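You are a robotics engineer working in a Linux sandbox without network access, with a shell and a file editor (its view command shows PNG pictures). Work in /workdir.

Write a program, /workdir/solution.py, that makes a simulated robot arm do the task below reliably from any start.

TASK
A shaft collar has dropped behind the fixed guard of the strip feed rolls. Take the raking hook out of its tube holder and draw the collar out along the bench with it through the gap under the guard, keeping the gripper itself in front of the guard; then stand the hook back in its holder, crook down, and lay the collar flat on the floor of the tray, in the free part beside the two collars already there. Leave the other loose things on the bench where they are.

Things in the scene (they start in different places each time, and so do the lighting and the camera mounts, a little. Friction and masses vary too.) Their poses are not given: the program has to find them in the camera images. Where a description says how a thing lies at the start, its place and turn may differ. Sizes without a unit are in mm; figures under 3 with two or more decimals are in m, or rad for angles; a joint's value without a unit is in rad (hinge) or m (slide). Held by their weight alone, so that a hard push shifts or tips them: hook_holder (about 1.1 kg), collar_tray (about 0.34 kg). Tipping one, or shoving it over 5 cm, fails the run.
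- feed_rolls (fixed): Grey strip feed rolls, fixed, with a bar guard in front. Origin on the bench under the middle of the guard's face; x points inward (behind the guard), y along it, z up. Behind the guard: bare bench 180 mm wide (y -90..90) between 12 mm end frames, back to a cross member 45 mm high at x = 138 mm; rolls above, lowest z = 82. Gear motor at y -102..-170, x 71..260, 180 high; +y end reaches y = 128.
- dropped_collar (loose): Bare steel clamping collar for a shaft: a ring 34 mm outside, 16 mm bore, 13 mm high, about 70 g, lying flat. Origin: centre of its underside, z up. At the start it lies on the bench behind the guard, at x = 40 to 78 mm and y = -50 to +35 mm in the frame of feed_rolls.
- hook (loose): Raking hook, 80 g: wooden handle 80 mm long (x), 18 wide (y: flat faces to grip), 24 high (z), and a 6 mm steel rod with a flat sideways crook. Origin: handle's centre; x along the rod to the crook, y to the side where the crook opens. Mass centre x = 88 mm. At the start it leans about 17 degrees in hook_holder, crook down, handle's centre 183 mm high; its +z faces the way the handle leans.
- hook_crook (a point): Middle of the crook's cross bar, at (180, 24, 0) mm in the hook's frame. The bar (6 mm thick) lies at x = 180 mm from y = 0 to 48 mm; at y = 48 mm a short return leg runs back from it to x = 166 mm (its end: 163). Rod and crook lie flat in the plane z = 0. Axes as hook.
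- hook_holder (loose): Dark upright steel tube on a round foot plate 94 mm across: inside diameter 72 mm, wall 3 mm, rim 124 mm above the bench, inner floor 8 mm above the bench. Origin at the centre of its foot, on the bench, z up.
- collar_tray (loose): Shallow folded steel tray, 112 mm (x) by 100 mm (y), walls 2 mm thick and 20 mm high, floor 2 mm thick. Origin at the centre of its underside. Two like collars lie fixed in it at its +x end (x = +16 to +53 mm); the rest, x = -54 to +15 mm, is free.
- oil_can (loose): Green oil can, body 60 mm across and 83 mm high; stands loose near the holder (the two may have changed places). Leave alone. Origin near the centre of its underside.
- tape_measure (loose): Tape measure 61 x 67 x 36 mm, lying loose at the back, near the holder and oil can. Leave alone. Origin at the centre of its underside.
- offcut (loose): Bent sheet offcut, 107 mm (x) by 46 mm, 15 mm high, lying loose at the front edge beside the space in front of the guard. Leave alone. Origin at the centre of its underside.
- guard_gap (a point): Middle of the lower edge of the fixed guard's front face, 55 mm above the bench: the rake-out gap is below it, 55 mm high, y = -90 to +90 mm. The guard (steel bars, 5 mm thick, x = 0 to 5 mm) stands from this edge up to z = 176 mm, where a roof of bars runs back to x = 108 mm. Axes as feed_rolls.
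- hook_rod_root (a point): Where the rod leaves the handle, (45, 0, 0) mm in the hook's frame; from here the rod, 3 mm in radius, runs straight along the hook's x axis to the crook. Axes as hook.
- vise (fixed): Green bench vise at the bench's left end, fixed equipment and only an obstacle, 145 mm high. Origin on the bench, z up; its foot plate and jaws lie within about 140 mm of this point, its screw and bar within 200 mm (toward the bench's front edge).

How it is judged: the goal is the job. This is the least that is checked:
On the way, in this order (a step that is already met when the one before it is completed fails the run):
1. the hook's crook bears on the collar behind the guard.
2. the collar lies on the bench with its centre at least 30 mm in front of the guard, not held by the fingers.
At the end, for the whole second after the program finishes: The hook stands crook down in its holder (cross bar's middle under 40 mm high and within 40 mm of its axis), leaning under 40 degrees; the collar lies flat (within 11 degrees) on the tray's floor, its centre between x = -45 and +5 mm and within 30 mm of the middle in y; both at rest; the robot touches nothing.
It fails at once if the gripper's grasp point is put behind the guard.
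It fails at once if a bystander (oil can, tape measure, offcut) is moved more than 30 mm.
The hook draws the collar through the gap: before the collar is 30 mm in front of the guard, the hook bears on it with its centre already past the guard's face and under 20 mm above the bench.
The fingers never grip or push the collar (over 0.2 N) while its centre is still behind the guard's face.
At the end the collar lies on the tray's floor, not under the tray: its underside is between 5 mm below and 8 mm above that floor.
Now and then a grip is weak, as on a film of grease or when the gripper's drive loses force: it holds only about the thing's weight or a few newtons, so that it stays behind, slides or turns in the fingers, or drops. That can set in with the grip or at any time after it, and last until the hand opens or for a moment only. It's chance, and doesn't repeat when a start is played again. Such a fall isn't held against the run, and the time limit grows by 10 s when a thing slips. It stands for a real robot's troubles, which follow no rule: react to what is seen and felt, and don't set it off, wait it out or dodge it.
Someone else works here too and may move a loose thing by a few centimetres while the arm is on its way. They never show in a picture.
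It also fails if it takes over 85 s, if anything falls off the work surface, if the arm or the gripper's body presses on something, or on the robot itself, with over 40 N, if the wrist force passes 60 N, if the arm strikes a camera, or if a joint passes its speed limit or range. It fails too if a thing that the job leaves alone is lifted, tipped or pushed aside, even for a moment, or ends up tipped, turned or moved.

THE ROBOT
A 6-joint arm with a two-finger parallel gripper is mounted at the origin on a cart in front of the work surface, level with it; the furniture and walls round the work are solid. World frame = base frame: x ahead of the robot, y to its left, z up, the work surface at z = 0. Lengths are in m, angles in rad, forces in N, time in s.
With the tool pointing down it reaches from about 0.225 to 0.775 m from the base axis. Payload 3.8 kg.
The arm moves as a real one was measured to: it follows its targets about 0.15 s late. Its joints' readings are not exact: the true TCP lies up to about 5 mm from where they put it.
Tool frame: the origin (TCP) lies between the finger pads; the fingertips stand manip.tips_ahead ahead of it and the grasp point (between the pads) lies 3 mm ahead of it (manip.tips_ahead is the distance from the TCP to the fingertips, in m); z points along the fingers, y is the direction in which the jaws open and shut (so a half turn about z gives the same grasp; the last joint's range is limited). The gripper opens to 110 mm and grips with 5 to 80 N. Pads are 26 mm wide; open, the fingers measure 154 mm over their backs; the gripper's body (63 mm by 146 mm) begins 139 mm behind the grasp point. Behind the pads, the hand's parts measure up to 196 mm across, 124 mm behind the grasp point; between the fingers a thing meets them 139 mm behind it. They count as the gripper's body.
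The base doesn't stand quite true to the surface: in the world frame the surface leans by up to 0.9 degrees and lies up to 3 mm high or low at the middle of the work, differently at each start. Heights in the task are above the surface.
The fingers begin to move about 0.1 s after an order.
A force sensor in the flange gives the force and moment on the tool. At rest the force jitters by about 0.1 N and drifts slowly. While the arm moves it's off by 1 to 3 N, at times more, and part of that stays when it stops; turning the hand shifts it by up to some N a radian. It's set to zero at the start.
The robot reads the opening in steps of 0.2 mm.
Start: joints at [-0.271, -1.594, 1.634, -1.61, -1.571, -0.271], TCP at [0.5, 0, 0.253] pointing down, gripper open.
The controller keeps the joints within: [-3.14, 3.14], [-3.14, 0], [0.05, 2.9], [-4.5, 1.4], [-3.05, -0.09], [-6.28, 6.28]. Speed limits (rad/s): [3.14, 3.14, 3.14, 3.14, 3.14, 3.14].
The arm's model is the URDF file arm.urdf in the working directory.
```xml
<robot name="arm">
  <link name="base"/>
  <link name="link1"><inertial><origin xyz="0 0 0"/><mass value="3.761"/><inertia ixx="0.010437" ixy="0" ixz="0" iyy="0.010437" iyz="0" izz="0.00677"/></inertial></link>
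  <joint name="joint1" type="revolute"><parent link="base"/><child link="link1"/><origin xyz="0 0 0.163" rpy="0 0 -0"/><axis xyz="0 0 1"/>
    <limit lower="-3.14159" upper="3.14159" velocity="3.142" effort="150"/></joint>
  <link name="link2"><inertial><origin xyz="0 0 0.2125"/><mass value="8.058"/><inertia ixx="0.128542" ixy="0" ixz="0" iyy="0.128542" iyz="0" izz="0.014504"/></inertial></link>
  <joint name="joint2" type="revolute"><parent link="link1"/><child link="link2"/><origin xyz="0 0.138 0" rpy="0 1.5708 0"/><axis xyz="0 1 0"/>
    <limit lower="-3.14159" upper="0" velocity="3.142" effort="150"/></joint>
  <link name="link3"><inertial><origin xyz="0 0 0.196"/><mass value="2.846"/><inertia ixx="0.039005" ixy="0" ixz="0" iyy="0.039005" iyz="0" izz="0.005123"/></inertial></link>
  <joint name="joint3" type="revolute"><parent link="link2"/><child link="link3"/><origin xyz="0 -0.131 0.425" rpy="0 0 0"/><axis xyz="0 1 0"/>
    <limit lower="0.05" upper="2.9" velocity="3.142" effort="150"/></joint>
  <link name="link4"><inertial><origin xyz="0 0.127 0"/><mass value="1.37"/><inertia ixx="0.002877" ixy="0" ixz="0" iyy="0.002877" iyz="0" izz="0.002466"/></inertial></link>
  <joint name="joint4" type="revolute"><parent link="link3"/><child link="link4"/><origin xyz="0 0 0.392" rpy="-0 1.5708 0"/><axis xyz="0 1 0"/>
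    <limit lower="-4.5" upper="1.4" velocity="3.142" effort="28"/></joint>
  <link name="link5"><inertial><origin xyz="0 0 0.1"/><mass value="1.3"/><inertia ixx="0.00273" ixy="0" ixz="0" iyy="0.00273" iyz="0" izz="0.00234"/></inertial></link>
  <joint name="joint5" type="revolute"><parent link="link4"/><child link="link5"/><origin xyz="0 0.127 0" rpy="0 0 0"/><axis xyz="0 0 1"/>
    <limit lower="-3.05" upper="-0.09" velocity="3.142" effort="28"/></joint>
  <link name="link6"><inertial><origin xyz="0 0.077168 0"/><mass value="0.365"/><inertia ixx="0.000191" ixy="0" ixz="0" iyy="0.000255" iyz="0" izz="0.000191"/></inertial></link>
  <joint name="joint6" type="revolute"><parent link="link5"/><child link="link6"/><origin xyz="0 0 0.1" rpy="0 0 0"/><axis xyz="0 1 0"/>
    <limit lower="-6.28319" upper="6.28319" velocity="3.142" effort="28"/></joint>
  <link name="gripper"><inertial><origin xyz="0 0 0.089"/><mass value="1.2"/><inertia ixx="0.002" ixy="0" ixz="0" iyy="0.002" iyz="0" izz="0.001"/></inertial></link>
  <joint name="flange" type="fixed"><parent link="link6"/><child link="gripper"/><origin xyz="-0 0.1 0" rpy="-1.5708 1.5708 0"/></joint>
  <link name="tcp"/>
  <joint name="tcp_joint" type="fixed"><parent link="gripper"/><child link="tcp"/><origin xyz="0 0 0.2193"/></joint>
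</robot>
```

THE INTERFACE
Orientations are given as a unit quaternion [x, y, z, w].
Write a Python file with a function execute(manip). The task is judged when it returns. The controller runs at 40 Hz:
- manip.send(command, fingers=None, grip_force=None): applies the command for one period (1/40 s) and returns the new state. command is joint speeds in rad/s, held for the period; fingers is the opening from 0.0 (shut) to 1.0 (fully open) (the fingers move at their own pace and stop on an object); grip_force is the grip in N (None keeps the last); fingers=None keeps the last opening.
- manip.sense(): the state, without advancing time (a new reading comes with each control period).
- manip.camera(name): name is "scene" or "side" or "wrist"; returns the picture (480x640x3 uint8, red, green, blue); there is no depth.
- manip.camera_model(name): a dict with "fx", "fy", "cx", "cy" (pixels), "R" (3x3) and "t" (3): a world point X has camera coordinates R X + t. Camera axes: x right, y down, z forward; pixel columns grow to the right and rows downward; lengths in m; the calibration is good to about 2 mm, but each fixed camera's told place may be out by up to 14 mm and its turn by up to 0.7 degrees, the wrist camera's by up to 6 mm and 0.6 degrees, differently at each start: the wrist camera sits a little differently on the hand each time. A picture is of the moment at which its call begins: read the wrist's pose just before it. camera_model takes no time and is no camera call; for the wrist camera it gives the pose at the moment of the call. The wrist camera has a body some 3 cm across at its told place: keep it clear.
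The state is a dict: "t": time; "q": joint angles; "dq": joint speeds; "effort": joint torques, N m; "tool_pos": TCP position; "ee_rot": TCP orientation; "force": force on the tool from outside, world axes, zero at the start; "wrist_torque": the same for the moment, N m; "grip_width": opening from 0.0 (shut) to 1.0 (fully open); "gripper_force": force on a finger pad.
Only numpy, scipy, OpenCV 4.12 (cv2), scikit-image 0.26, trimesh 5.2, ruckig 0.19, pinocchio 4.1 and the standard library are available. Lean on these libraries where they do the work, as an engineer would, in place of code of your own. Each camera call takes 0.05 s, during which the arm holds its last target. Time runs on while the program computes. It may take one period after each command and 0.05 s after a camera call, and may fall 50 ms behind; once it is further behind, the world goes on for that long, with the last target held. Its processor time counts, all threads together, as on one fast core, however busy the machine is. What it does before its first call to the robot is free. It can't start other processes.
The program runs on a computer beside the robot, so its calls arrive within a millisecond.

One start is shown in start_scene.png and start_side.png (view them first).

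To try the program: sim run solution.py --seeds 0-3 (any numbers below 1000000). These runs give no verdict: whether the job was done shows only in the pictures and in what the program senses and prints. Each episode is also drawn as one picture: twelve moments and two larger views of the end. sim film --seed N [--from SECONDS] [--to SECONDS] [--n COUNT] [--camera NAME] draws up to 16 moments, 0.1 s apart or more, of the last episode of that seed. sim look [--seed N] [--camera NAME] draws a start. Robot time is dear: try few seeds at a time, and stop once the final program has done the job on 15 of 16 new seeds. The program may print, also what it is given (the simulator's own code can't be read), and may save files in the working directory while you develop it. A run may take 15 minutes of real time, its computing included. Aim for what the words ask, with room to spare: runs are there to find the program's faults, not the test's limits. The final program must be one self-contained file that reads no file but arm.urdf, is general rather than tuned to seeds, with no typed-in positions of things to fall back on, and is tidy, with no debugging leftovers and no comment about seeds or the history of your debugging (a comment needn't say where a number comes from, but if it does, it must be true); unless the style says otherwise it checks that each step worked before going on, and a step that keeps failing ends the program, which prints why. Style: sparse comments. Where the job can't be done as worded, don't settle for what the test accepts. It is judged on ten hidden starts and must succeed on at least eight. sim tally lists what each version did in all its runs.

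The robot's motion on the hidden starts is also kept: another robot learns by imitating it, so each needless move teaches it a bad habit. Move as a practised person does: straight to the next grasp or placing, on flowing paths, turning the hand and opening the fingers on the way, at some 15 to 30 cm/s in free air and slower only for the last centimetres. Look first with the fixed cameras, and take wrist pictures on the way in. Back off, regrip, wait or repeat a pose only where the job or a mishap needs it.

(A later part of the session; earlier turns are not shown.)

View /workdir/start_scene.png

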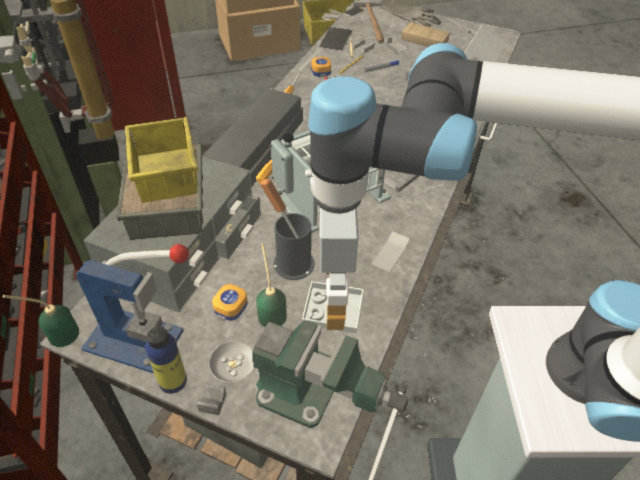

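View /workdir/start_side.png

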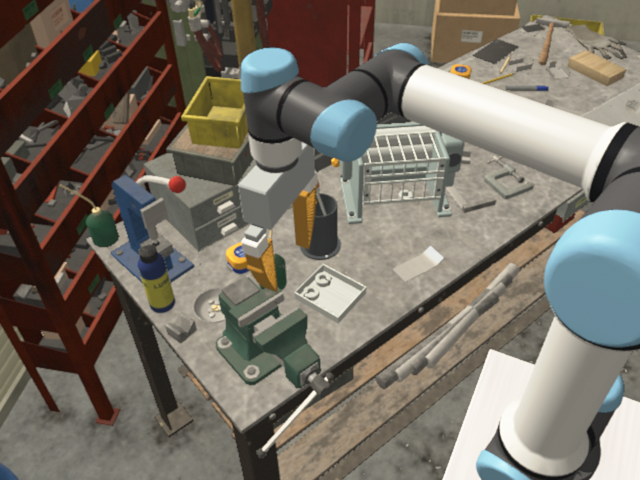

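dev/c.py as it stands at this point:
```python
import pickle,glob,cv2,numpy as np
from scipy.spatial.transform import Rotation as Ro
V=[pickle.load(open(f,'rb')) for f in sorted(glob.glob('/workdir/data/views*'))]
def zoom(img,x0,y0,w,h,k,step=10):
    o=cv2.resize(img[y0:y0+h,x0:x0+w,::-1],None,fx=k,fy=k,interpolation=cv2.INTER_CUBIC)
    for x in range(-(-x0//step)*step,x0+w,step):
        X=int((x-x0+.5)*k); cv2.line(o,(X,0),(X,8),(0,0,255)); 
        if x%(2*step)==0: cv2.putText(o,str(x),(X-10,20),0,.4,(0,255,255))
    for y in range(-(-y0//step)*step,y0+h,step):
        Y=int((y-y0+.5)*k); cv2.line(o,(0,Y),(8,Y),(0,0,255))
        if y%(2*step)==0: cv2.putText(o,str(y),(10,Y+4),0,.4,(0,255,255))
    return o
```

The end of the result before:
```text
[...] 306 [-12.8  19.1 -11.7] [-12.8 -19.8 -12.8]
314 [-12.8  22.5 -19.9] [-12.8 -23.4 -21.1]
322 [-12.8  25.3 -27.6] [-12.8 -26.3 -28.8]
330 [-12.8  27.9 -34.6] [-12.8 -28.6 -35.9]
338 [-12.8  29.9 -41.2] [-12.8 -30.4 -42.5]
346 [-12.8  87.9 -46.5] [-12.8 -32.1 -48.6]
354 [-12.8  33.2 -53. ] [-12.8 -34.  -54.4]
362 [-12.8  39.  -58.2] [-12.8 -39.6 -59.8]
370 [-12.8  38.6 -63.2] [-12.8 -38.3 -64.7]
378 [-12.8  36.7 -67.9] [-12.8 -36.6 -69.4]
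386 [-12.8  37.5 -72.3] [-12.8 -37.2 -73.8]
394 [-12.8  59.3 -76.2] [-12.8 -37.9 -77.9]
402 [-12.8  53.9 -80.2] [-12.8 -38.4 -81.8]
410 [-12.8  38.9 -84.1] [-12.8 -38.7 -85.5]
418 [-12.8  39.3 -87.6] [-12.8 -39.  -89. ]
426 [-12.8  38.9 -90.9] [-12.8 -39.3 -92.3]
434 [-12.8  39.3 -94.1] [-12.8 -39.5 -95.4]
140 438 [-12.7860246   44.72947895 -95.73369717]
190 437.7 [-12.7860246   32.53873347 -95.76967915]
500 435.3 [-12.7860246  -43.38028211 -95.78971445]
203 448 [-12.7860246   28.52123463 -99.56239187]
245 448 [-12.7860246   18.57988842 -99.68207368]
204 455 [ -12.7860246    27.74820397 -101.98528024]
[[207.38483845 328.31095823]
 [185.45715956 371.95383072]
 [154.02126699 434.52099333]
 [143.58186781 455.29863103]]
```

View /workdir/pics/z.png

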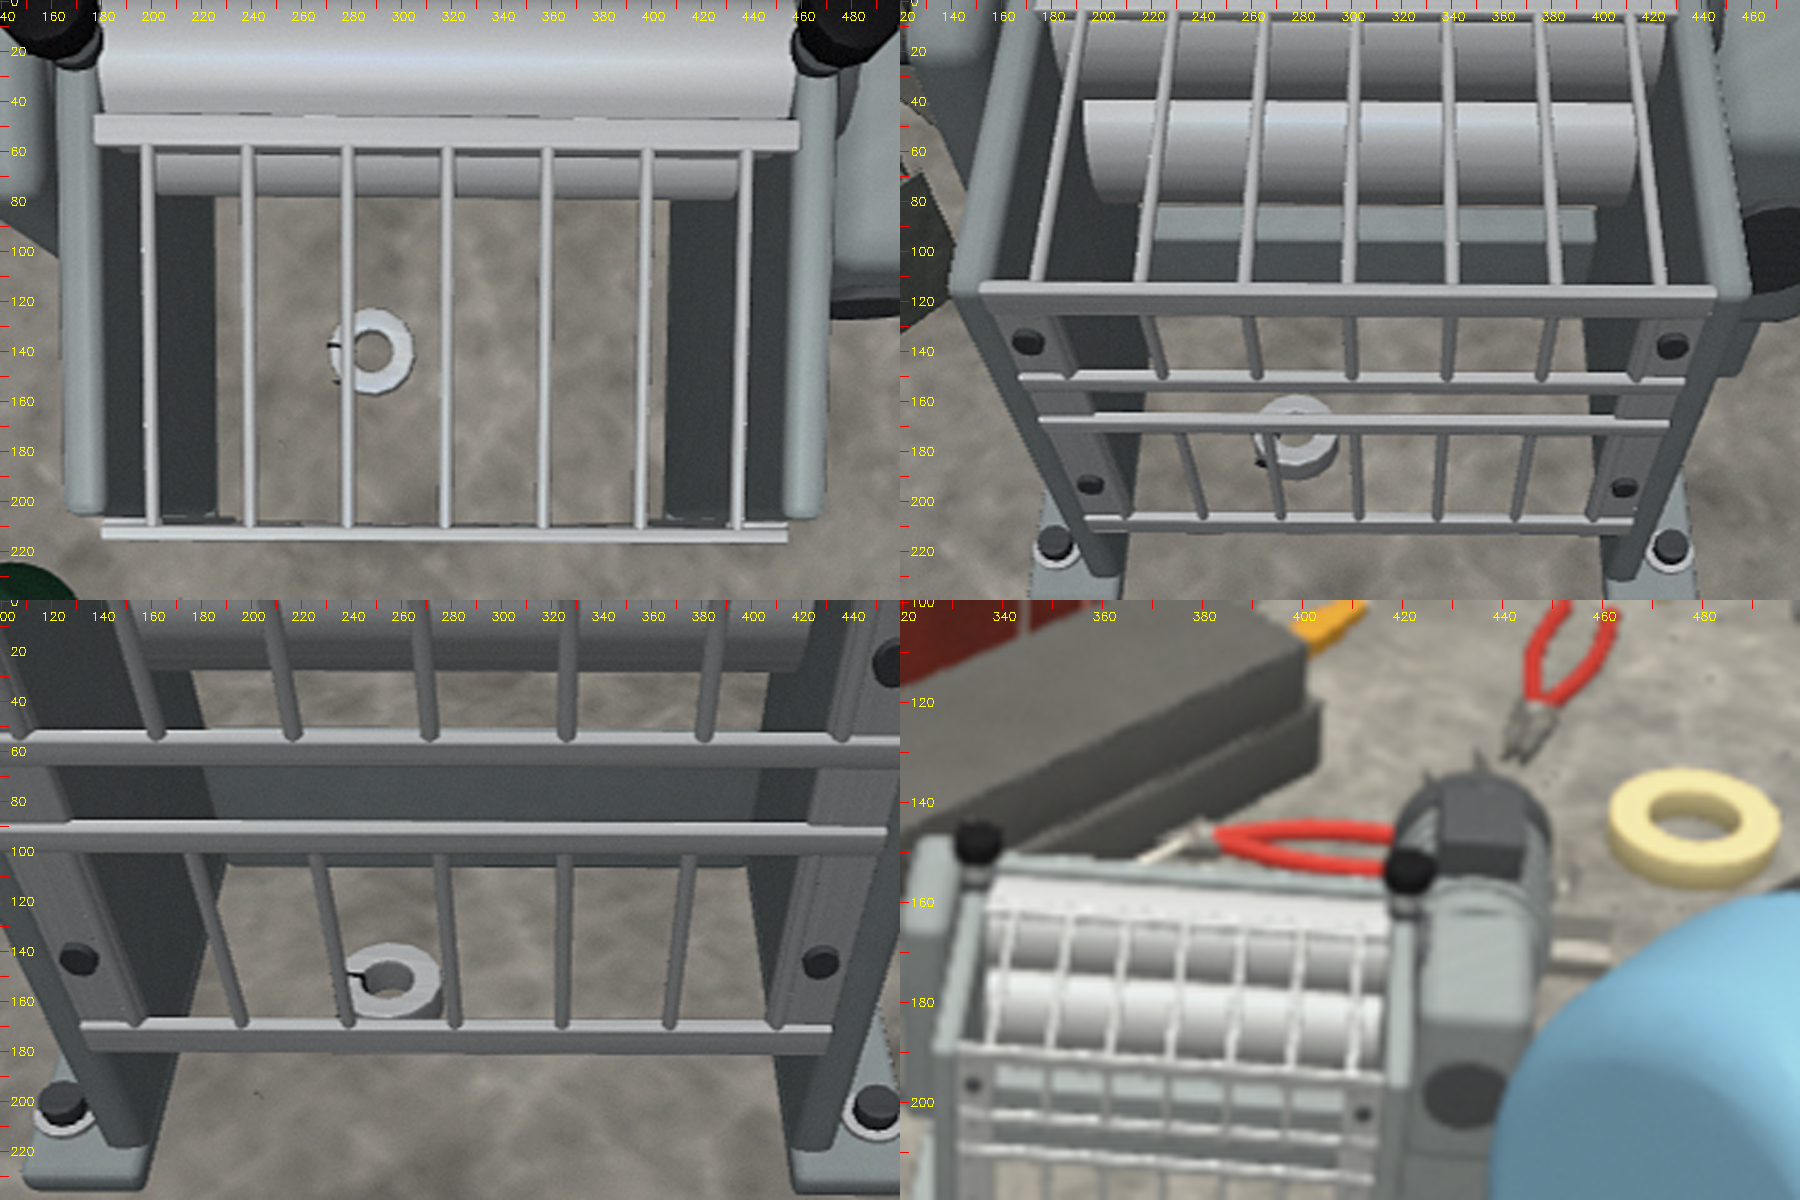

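```bash
cd /workdir/dev; cat > p1_core.py <<'E'
"""Rake a shaft collar out from behind a guard with a hook, then put hook and collar away.

Things are found by fitting their edges to the pictures: roughly in the fixed cameras, then
finely in the wrist camera, which is calibrated on the fingers. Shapes are given in mm.
"""
from functools import cached_property
from itertools import product

import cv2
import numpy as np
import pinocchio as pin
from ruckig import InputParameter, Ruckig, Trajectory
from scipy.ndimage import maximum_filter
from scipy.spatial.transform import Rotation

cv2.setNumThreads(1)

MM, DEG, DT = 1e-3, np.pi / 180, 1 / 40
EX, EY, EZ = np.eye(3)


class Failure(Exception):
    """A step that could not be completed."""


# ---------------------------------------------------------------- geometry

def frame(position=(0, 0, 0), rotation=np.eye(3)):
    T = np.eye(4)
    T[:3, :3], T[:3, 3] = rotation, position
    return T


def flat(x, y, z=0.0, yaw=0.0):
    c, s = np.cos(yaw), np.sin(yaw)
    return frame((x, y, z), [[c, -s, 0], [s, c, 0], [0, 0, 1]])


def inv(T):
    return frame(-T[:3, :3].T @ T[:3, 3], T[:3, :3].T)


def apply(T, points):
    return np.asarray(points) @ T[:3, :3].T + T[:3, 3]


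def unit(v):
    return v / (np.linalg.norm(v, axis=-1, keepdims=True) + 1e-12)


def wrap(angle):
    return (angle + np.pi) % (2 * np.pi) - np.pi


def azimuth(v):
    return np.arctan2(v[1], v[0])


def heading(angle):
    return np.array([np.cos(angle), np.sin(angle), 0.0])


def hand_frame(pose):
    """Pose is (x, y, z, yaw, tilt): the camera's side faces `yaw`, the fingers tilt toward it."""
    side, tilt = heading(pose[3]), pose[4]
    z = side * np.sin(tilt) - EZ * np.cos(tilt)
    x = -side * np.cos(tilt) - EZ * np.sin(tilt)
    return frame(pose[:3], np.column_stack([x, [-side[1], side[0], 0], z]))


# ---------------------------------------------------------------- pictures and edge fitting

class View:
    """A picture and its camera; `pose` maps camera to world coordinates."""

    def __init__(self, image, model, pose, blind=None):
        self.image, self.model, self.pose = image, model, pose
        self.K = np.array([[model["fx"], 0, model["cx"]], [0, model["fy"], model["cy"]], [0, 0, 1]])
        self.blind = np.zeros(image.shape[:2], np.uint8) if blind is None else blind
        self.fields = {}

    @property
    def eye(self):
        return self.pose[:3, 3]

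    @cached_property
    def grey(self):
        grey = cv2.cvtColor(self.image, cv2.COLOR_RGB2GRAY).astype(np.float32)
        return cv2.sqrt(cv2.GaussianBlur(grey, (0, 0), 0.6)) * 20

    @cached_property
    def hsv(self):
        return cv2.cvtColor(self.image, cv2.COLOR_RGB2HSV)

    def colour(self, low, high):
        return cv2.GaussianBlur(cv2.inRange(self.hsv, low, high).astype(np.float32), (0, 0), 0.8) / 255

    @cached_property
    def orange(self):
        return 100 * self.colour((13, 120, 25), (26, 255, 255))

    @cached_property
    def wood(self):
        return 100 * self.colour((5, 110, 30), (15, 225, 255))

    @cached_property
    def green(self):
        return self.colour((45, 95, 15), (90, 255, 255))

    def homogeneous(self, points):
        return apply(inv(self.pose), points) @ self.K.T

    def project(self, points):
        h = self.homogeneous(points)
        return h[..., :2] / np.maximum(h[..., 2:], 1e-3)

    def ray(self, pixel):
        return unit(self.pose[:3, :3] @ np.linalg.solve(self.K, [*pixel, 1.0]))

    def on_level(self, pixel, z):
        ray = self.ray(pixel)
        return self.eye + ray * (z - self.eye[2]) / ray[2]

    def sees(self, pixels):
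        u, v = np.round(pixels).astype(int).T
        rows, cols = self.blind.shape
        inside = (u > 2) & (u < cols - 3) & (v > 2) & (v < rows - 3)
        return inside & (self.blind[v.clip(0, rows - 1), u.clip(0, cols - 1)] == 0)

    def hide(self, polygons, margin=2):
        """Mark the convex hulls of these sets of world points as hiding what is behind them."""
        for points in polygons:
            hull = cv2.convexHull(np.round(self.project(points)).clip(-9999, 9999).astype(np.int32))
            cv2.fillConvexPoly(self.blind, hull, 1)
            cv2.polylines(self.blind, [hull], True, 1, 2 * margin)
        self.fields.clear()

    def edge_field(self, blur):
        """Edge strength and doubled direction as one complex number per pixel."""
        if blur not in self.fields:
            gx, gy = (cv2.Sobel(self.grey, cv2.CV_32F, *d, scale=1 / 8) for d in ((1, 0), (0, 1)))
            xx, yy = gx * gx, gy * gy
            scale = (self.blind == 0) / (xx + yy + np.float32(25))
            field = cv2.GaussianBlur(cv2.merge([(xx - yy) * scale, 2 * gx * gy * scale]), (0, 0), blur)
            field[[0, -1]] = field[:, [0, -1]] = 0
            self.fields[blur] = field.view(np.complex64)[..., 0]
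        return self.fields[blur]


# An outline is an array with one row per sample: point (3), tangent (3), bar radius (0 for a
# plain edge), a direction toward the brighter side (3; zero if unknown), and the channel.
CHANNELS = GREY, WOOD, ORANGE = 0, 1, 2


def samples(points, tangents, radius=0.0, bright=(0, 0, 0), channel=GREY):
    rows = np.empty((len(points), 11))
    rows[:, :3], rows[:, 3:6], rows[:, 6] = np.asarray(points) * MM, unit(np.asarray(tangents, float)), radius * MM
    rows[:, 7:10], rows[:, 10] = bright, channel
    return rows


def line(a, b, count, **kind):
    a, b = np.array(a, float), np.array(b, float)
    return samples(a + np.outer((np.arange(count) + 0.5) / count, b - a), b - a, **kind)


def circle(radius, z, count, centre=(0, 0), bright_out=0):
    angle = np.arange(count) * 2 * np.pi / count
    out = np.column_stack([np.cos(angle), np.sin(angle), 0 * angle])
    return samples(out * radius + [*centre, z], out[:, [1, 0, 2]] * [-1, 1, 0], bright=out * bright_out)


def box(xs, ys, zs):
    return np.array(list(product(xs, ys, zs))) * MM


def in_picture(rows, T, view):
    """Pixels, normals (toward the bright side), half widths and polarity flags of an outline."""
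    points = apply(T, rows[:, :3])
    pixels = view.project(points)
    along = unit(view.project(points + MM * rows[:, 3:6] @ T[:3, :3].T) - pixels)
    normals = along[:, ::-1] * [-1, 1]
    side = np.sum((view.project(points + MM * rows[:, 7:10] @ T[:3, :3].T) - pixels) * normals, axis=1)
    normals[side < 0] *= -1
    half = rows[:, 6] * view.K[0, 0] / np.maximum(view.homogeneous(points)[:, 2], 0.01)
    return pixels, normals, half, rows[:, 7:10].any(axis=1)


def match_edges(rows, T, view, reach):
    """Look along each sample's normal for its edge: offsets in pixels, and which were found."""
    pixels, normals, half, signed = in_picture(rows, T, view)
    steps = np.arange(-reach, reach + 0.1, 0.5)
    response = np.zeros((len(rows), len(steps)))
    for channel in np.unique(rows[:, 10]).astype(int):
        part = rows[:, 10] == channel
        image = getattr(view, ("grey", "wood", "orange")[channel])

        def value(shift):
            at = pixels[part, None] + (steps + shift[:, None])[..., None] * normals[part, None]
            return cv2.remap(image, at.astype(np.float32), None, cv2.INTER_LINEAR, borderMode=cv2.BORDER_REPLICATE)

        before, after = (value(s * half[part] + 0.8) - value(s * half[part] - 0.8) for s in (-1, 1))
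        edge = np.where(signed[part, None], before, np.abs(before))
        bar = np.sqrt(np.abs(before * after)) * np.where(before * after < 0, 1, 0.4)
        response[part] = np.where(half[part, None] > 0, bar, edge)
    best = np.argmax(response * (1 - 0.4 * (steps / reach) ** 2), axis=1).clip(1, len(steps) - 2)
    low, peak, high = (response[np.arange(len(rows)), best + k] for k in (-1, 0, 1))
    offsets = steps[best] + (0.25 * (high - low) / np.maximum(2 * peak - low - high, 1e-3)).clip(-0.5, 0.5)
    visible = view.sees(pixels) & view.sees(pixels + offsets[:, None] * normals)
    return pixels, normals, offsets, visible & (peak > 7), visible


def fit(shape, start, spread, views, reaches=(6, 3, 2)):
    """Refine a pose, whose prior `spread` is in mm and degrees along and about its own axes.

    Returns the pose, the share of the visible outline that lies on edges, and the visible share.
    """
    sigma = np.array(spread) * ([MM] * 3 + [DEG] * 3)
    x = np.zeros(6)

    def pose(x):
        return start @ frame(x[:3], pin.exp3(x[3:]))

    for reach in reaches:
        T = pose(x)
        jacobians, errors, seen, total = [], [], 0, 0
        for view in views:
            rows = shape(apply(inv(T), view.eye))
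            pixels, normals, offsets, found, visible = match_edges(rows, T, view, reach)
            moved = [view.project(apply(pose(x + 1e-5 * step), rows[:, :3])) for step in np.eye(6)]
            jacobians.append(np.einsum("knj,nj->nk", (moved - pixels) / 1e-5, normals)[found])
            errors.append(offsets[found])
            seen, total = seen + visible.sum(), total + len(rows)
        J, error, dx = np.vstack(jacobians), np.concatenate(errors), np.zeros(6)
        for scale in (reach, reach / 2, reach / 3, reach / 3):
            weight = 0.5 / (1 + ((error - J @ dx) / scale) ** 2) ** 2
            dx = np.linalg.solve(J.T @ (J * weight[:, None]) + np.diag(sigma ** -2),
                                 J.T @ (weight * error) - x / sigma ** 2)
        x = x + dx
    return pose(x), np.sum(np.abs(error - J @ dx) < 1) / max(seen, 1), seen / total


def grid(centre, half, step):
    xs, ys = (c + step * np.arange(-round(h / step), round(h / step) + 1)
              for c, h in zip(centre[:2], np.broadcast_to(half, 2)))
    return np.stack(np.meshgrid(xs, ys, [0.0], indexing="ij"), axis=-1)[:, :, 0]


def lookup(image, view, points, shifts):
    """Image values under the points (last axis) for each horizontal shift of the grid."""
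    base = view.homogeneous(points).astype(np.float32)
    move = (shifts.reshape(-1, 3) @ (view.K @ view.pose[:3, :3].T).T).astype(np.float32)
    depth = np.maximum(base[:, 2] + move[:, 2:], np.float32(1e-3))
    u, v = (((base[:, k] + move[:, k:k + 1]) / depth + np.float32(0.5)).clip(0, size - 1).astype(np.int32)
            for k, size in enumerate(image.shape[1::-1]))
    return image.take(v * image.shape[1] + u).reshape(*shifts.shape[:2], -1)


def edge_score(shape, T, view, shifts, blur, stride=1):
    rows = shape(apply(inv(T), view.eye))[::stride]
    normals = in_picture(rows, T, view)[1]
    wanted = ((normals[:, 0] - 1j * normals[:, 1]) ** 2 / len(rows)).astype(np.complex64)
    return (lookup(view.edge_field(blur), view, apply(T, rows[:, :3]), shifts) @ wanted).real


def search(score, poses, half, step, count=1):
    """The best local maxima of score(pose, shifts) over the poses and their horizontal shifts."""
    shifts = grid((0, 0), half, step)
    scores = np.array([score(T, shifts) for T in poses])
    peaks = np.argwhere(scores == maximum_filter(scores, 3))
    peaks = peaks[np.argsort(-scores[tuple(peaks.T)])[:count]]
    return [frame(shifts[i, j]) @ poses[k] for k, i, j in peaks]


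def turns(T, angles):
    """The pose turned about the vertical through its origin."""
    return [frame(T[:3, 3], flat(0, 0, 0, a * DEG)[:3, :3] @ T[:3, :3]) for a in angles]


def told_pose(model):
    return inv(frame(model["t"], model["R"]))


E
cat > p2_shapes.py <<'E'
# ---------------------------------------------------------------- shapes

FINGER_BACK = np.array([(3.7, 17.6), (10, 6.7), (15, -3.2), (19.4, -12.2), (23, -20.5), (25.8, -28.2),
                        (28.2, -35.2), (30.2, -41.8), (31.9, -48), (33.6, -53.7)])


def finger_outline(opening):
    rows = []
    for s in (-1, 1):
        def edge(a, b, count, bright):
            a, b = ((x, s * (opening / 2 + y), z) for x, y, z in (a, b))
            rows.append(line(a, b, count, bright=np.multiply(bright, (1, s, 1)), channel=ORANGE))

        for a, b in zip(FINGER_BACK, FINGER_BACK[1:]):
            edge((-12.8, *a), (-12.8, *b), 2, -EY)
        edge((-11, 0.1, 22), (11, 0.1, 22), 8, EY)
        edge((12.8, 0.1, 20), (12.8, 0.1, -72), 20, EY)
        edge((-12.8, 16, -95.75), (-12.8, 22, -95.75), 8, EZ)
        edge((-12, 12, -99.6), (-8, 12, -99.6), 5, -EY)
    return np.vstack(rows)


E
cat > t1.py <<'E'
from c import *
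exec(open('p1_core.py').read()+open('p2_shapes.py').read())
import time
S=[pickle.load(open(f,'rb')) for f in sorted(glob.glob('/workdir/data/start_*'))]
def hand(s): return frame(s['tool_pos'],Ro.from_quat(s['ee_rot']).as_matrix())
def calib(d):
    m,img=d['wrist']; mount=inv(hand(d['s']))@told_pose(m)
    rows=finger_outline(110*d['s']['grip_width']); C=inv(mount)
    for k in (0,3,7): rows[:,k:k+3]=rows[:,k:k+3]@C[:3,:3].T+(C[:3,3] if k==0 else 0)
    T,q,vis=fit(lambda e:rows,np.eye(4),(4,4,4,.4,.4,.4),[View(img,m,np.eye(4))],(30,15,8,4,2,2))
    return mount@inv(T),mount,q,vis,rows,T
if __name__=='__main__':
  out=[];res=[]
  for d in S+[V[0][0][i] for i in (3,8,9,10)]:
    t=time.time(); M,M0,q,vis,rows,T=calib(d); e=np.r_[(M-M0)[:3,3]*1e3,np.degrees(pin.log3(M[:3,:3]@M0[:3,:3].T))]; out.append(e); print(np.round(e,2),round(q,2),round(vis,2),round(time.time()-t,3))
    o=match_edges(rows,T,View(d['wrist'][1],d['wrist'][0],np.eye(4)),3); res.append(np.where(o[3],o[2],np.nan))
  print(np.mean(out[:16],0),np.std(out[:16],0)); print(np.round(np.nanmedian(res[:16],0),1))
E
python t1.py
```

```text
[-1.18 -3.83  2.4   0.13 -0.12  0.16] 0.96 0.95 0.019
[-2.26  2.69  3.24  0.45 -0.04  0.2 ] 0.99 1.0 0.017
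[-3.55  0.59  0.78 -0.23  0.03 -0.2 ] 0.99 1.0 0.016
[ 1.65  0.41  3.7   0.18 -0.19  0.1 ] 0.94 0.97 0.017
[ 5.57  1.46 -1.04 -0.08 -0.14 -0.18] 0.95 1.0 0.016
[ 2.74  0.03 -3.27  0.1  -0.23  0.31] 0.99 1.0 0.016
[ 0.94  2.09  5.78  0.2  -0.13  0.19] 1.0 0.96 0.016
[ 1.16 -1.54  2.41  0.03 -0.25  0.25] 0.95 0.97 0.016
[-0.41 -2.32  2.8  -0.27 -0.08 -0.24] 0.99 0.97 0.016
[ 0.39  2.21  3.62 -0.08  0.27  0.07] 1.0 0.98 0.016
[-3.64  0.76 -0.6  -0.43 -0.07 -0.  ] 1.0 1.0 0.016
[-2.45 -3.08 -1.38  0.35 -0.01  0.19] 0.93 0.98 0.016
[ 3.02  0.27  5.24  0.23 -0.1  -0.13] 1.0 0.96 0.016
[ 0.46  2.67  4.51 -0.22  0.18 -0.06] 0.97 0.97 0.015
[-1.9   2.15  2.73  0.24  0.09 -0.05] 0.99 1.0 0.016
[ 2.14 -4.04  4.62  0.38 -0.29 -0.15] 0.99 0.89 0.015
[-2.19  2.67  3.25  0.43 -0.05  0.19] 0.99 1.0 0.015
[-2.7   1.97  3.02  0.31  0.07  0.33] 0.95 1.0 0.016
[-2.44  2.72  3.04  0.48 -0.    0.26] 0.99 1.0 0.016
[-2.53  2.86  3.    0.46  0.03  0.15] 1.0 1.0 0.015
[ 0.16632808  0.03321279  2.22053609  0.060616   -0.06785119  0.02807507] [2.4907867  2.23180953 2.52938226 0.2479975  0.14793137 0.17097689]
[-0.4 -0.4 -0.4 -0.4 -0.4 -0.3 -0.1 -0.1 -0.1 -0.2 -0.1 -0.1 -0.1  0.1
  0.1 -0.   0.1  0.4  0.1 -0.2 -0.1  0.  -0.2  0.  -0.2 -0.1 -0.4 -0.2
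 -0.3 -0.3 -0.4 -0.3 -0.3 -0.4 -0.3 -0.3 -0.4 -0.4 -0.5 -0.4 -0.4 -0.5
 -0.5 -0.5 -0.5 -0.6  0.1  0.1  0.1  0.1  0.1  0.1  0.1  0.1 -0.3 -0.3
 -0.3 -0.4 -0.3 -0.5 -0.5 -0.4 -0.4 -0.5 -0.2 -0.1  0.1 -0.1 -0.2 -0.1
 -0.1 -0.1  0.  -0.1 -0.   0.1  0.3 -0.2 -0.2 -0.  -0.1 -0.2 -0.   0.
 -0.1 -0.2 -0.2 -0.2 -0.3 -1.  -0.4 -0.3 -0.4 -0.4 -0.4 -0.4 -0.5 -0.4
 -0.4 -0.4 -0.5 -0.5 -0.5 -0.6 -0.6  0.1  0.1  0.1  0.1  0.   0.  -0.
 -0.  -0.3 -0.3 -0.2 -0.1 -0.2]
```

```bash
cd /workdir/dev; cat > t2.py <<'E'
from t1 import *
sh=V[0][0]; M=calib(sh[0])[0]
W=[View(d['wrist'][1],d['wrist'][0],hand(d['s'])@M) for d in sh]
def tri(obs):
    A=0;b=0
    for i,p in obs:
        r=W[i].ray(p); P=np.eye(3)-np.outer(r,r); A=A+P; b=b+P@W[i].eye
    X=np.linalg.solve(A,b); return X,[np.round(W[i].project(X)-p,1) for i,p in obs]
L,e1=tri([(3,(180,216)),(4,(152,116))]); R,e2=tri([(3,(453.5,216)),(4,(446,118))])
print(L,R,e1,e2,np.linalg.norm(L-R))
L2,e1=tri([(4,(194,208)),(6,(132,170.5))]); R2,e2=tri([(4,(413,209)),(6,(432,172))]); print(L2,R2,e1,e2,np.linalg.norm(L2-R2))
o=(L+R)/2; T=flat(o[0],o[1],o[2]-.176,azimuth(L-R)-np.pi/2); print(T,np.degrees(azimuth(T[:,0])))
def rect(v,f,a,b,k=4):
    A,B=np.meshgrid(np.arange(*a,np.sign(a[1]-a[0])/k),np.arange(*b,np.sign(b[1]-b[0])/k))
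    uv=v.project(apply(T,f(A,B)*MM)).astype('f4'); im=cv2.remap(v.image,uv,None,cv2.INTER_CUBIC)[...,::-1].copy()
    for x in range(min(a),max(a),10):
        X=abs(x-a[0])*k; cv2.line(im,(X,0),(X,8),(0,0,255)); cv2.putText(im,str(x),(X-10,20),0,.35,(0,255,255))
    for y in range(min(b),max(b),10):
        Y=abs(y-b[0])*k; cv2.line(im,(0,Y),(8,Y),(0,0,255)); cv2.putText(im,str(y),(10,Y+4),0,.35,(0,255,255))
    return im
face=lambda A,B:np.stack([0*A,A,B],-1)
if __name__=='__main__':
  cv2.imwrite('../pics/z.png',np.vstack([np.hstack([rect(W[4],face,(130,-130),(190,-10)),rect(W[6],face,(130,-130),(190,-10))]),
   np.hstack([rect(W[3],lambda A,B:np.stack([B,A,0*A+174],-1),(130,-130),(130,-20)),rect(W[6],lambda A,B:np.stack([B,A,0*A+8],-1),(130,-130),(110,-40))])]))
  for n,ob in dict(footL=[(4,(173,239)),(6,(110,229))],footR=[(4,(439,239)),(6,(466,231))],boltL=[(4,(181.5,216)),(6,(125,200))],collar=[(3,(287.3,139.5)),(6,(255.5,151))],spout=[(3,(92,205)),(4,(58,114))],spout0=[(3,(108,264)),(4,(63,239))],knob=[(1,(172,428)),(3,(158,10))]).items():
    X,e=tri(ob); print(n,np.round(apply(inv(T),X)*1e3,1),e)
  cv2.imwrite('../pics/z2.png',np.vstack([np.hstack([zoom(sh[1]['wrist'][1],220,100,240,250,3),zoom(sh[2]['wrist'][1],280,0,240,250,3)]),np.hstack([zoom(V[1][0][1]['wrist'][1],160,120,240,250,3),zoom(sh[8]['wrist'][1],130,120,240,250,3)])]))
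E
python t2.py
```

View /workdir/pics/z.png

View /workdir/pics/z2.png

```text
[ 0.53899156 -0.31221174  0.17978905] [ 0.37141884 -0.37236278  0.17812331] [array([-0.4,  0.1]), array([0.5, 0. ])] [array([-0.2, -0. ]), array([ 0.2, -0. ])] 0.1780492575618454
[ 0.5398542  -0.3121061   0.06717569] [ 0.37091688 -0.372205    0.06622966] [array([ 0.1, -0. ]), array([-0.1,  0. ])] [array([-0.3, -0. ]), array([0.4, 0. ])] 0.17931142619068582
[[ 0.33784853  0.94120049  0.          0.4552052 ]
 [-0.94120049  0.33784853  0.         -0.34228726]
 [ 0.          0.          1.          0.00295618]
 [ 0.          0.          0.          1.        ]] -70.25415104794563
footL [ -1.  122.2   8.2] [array([-0.2,  0.1]), array([ 0.2, -0.1])]
footR [   2.6 -126.3    0.4] [array([0.1, 0. ]), array([-0.1, -0. ])]
boltL [ 20.3 115.2  13.7] [array([ 0.1, -0.1]), array([-0.2,  0.1])]
collar [71.  27.4 12.2] [array([ 0.7, -0.1]), array([-0.9,  0.1])]
spout [  6.9 149.4 170.4] [array([-1.8,  0.4]), array([2. , 0.2])]
spout0 [-41.9 173.2  93.1] [array([-0.5,  0.1]), array([ 0.6, -0. ])]
knob [121.8  95.5 198.1] [array([-2.2, -2. ]), array([-4.9, -2.8])]
```

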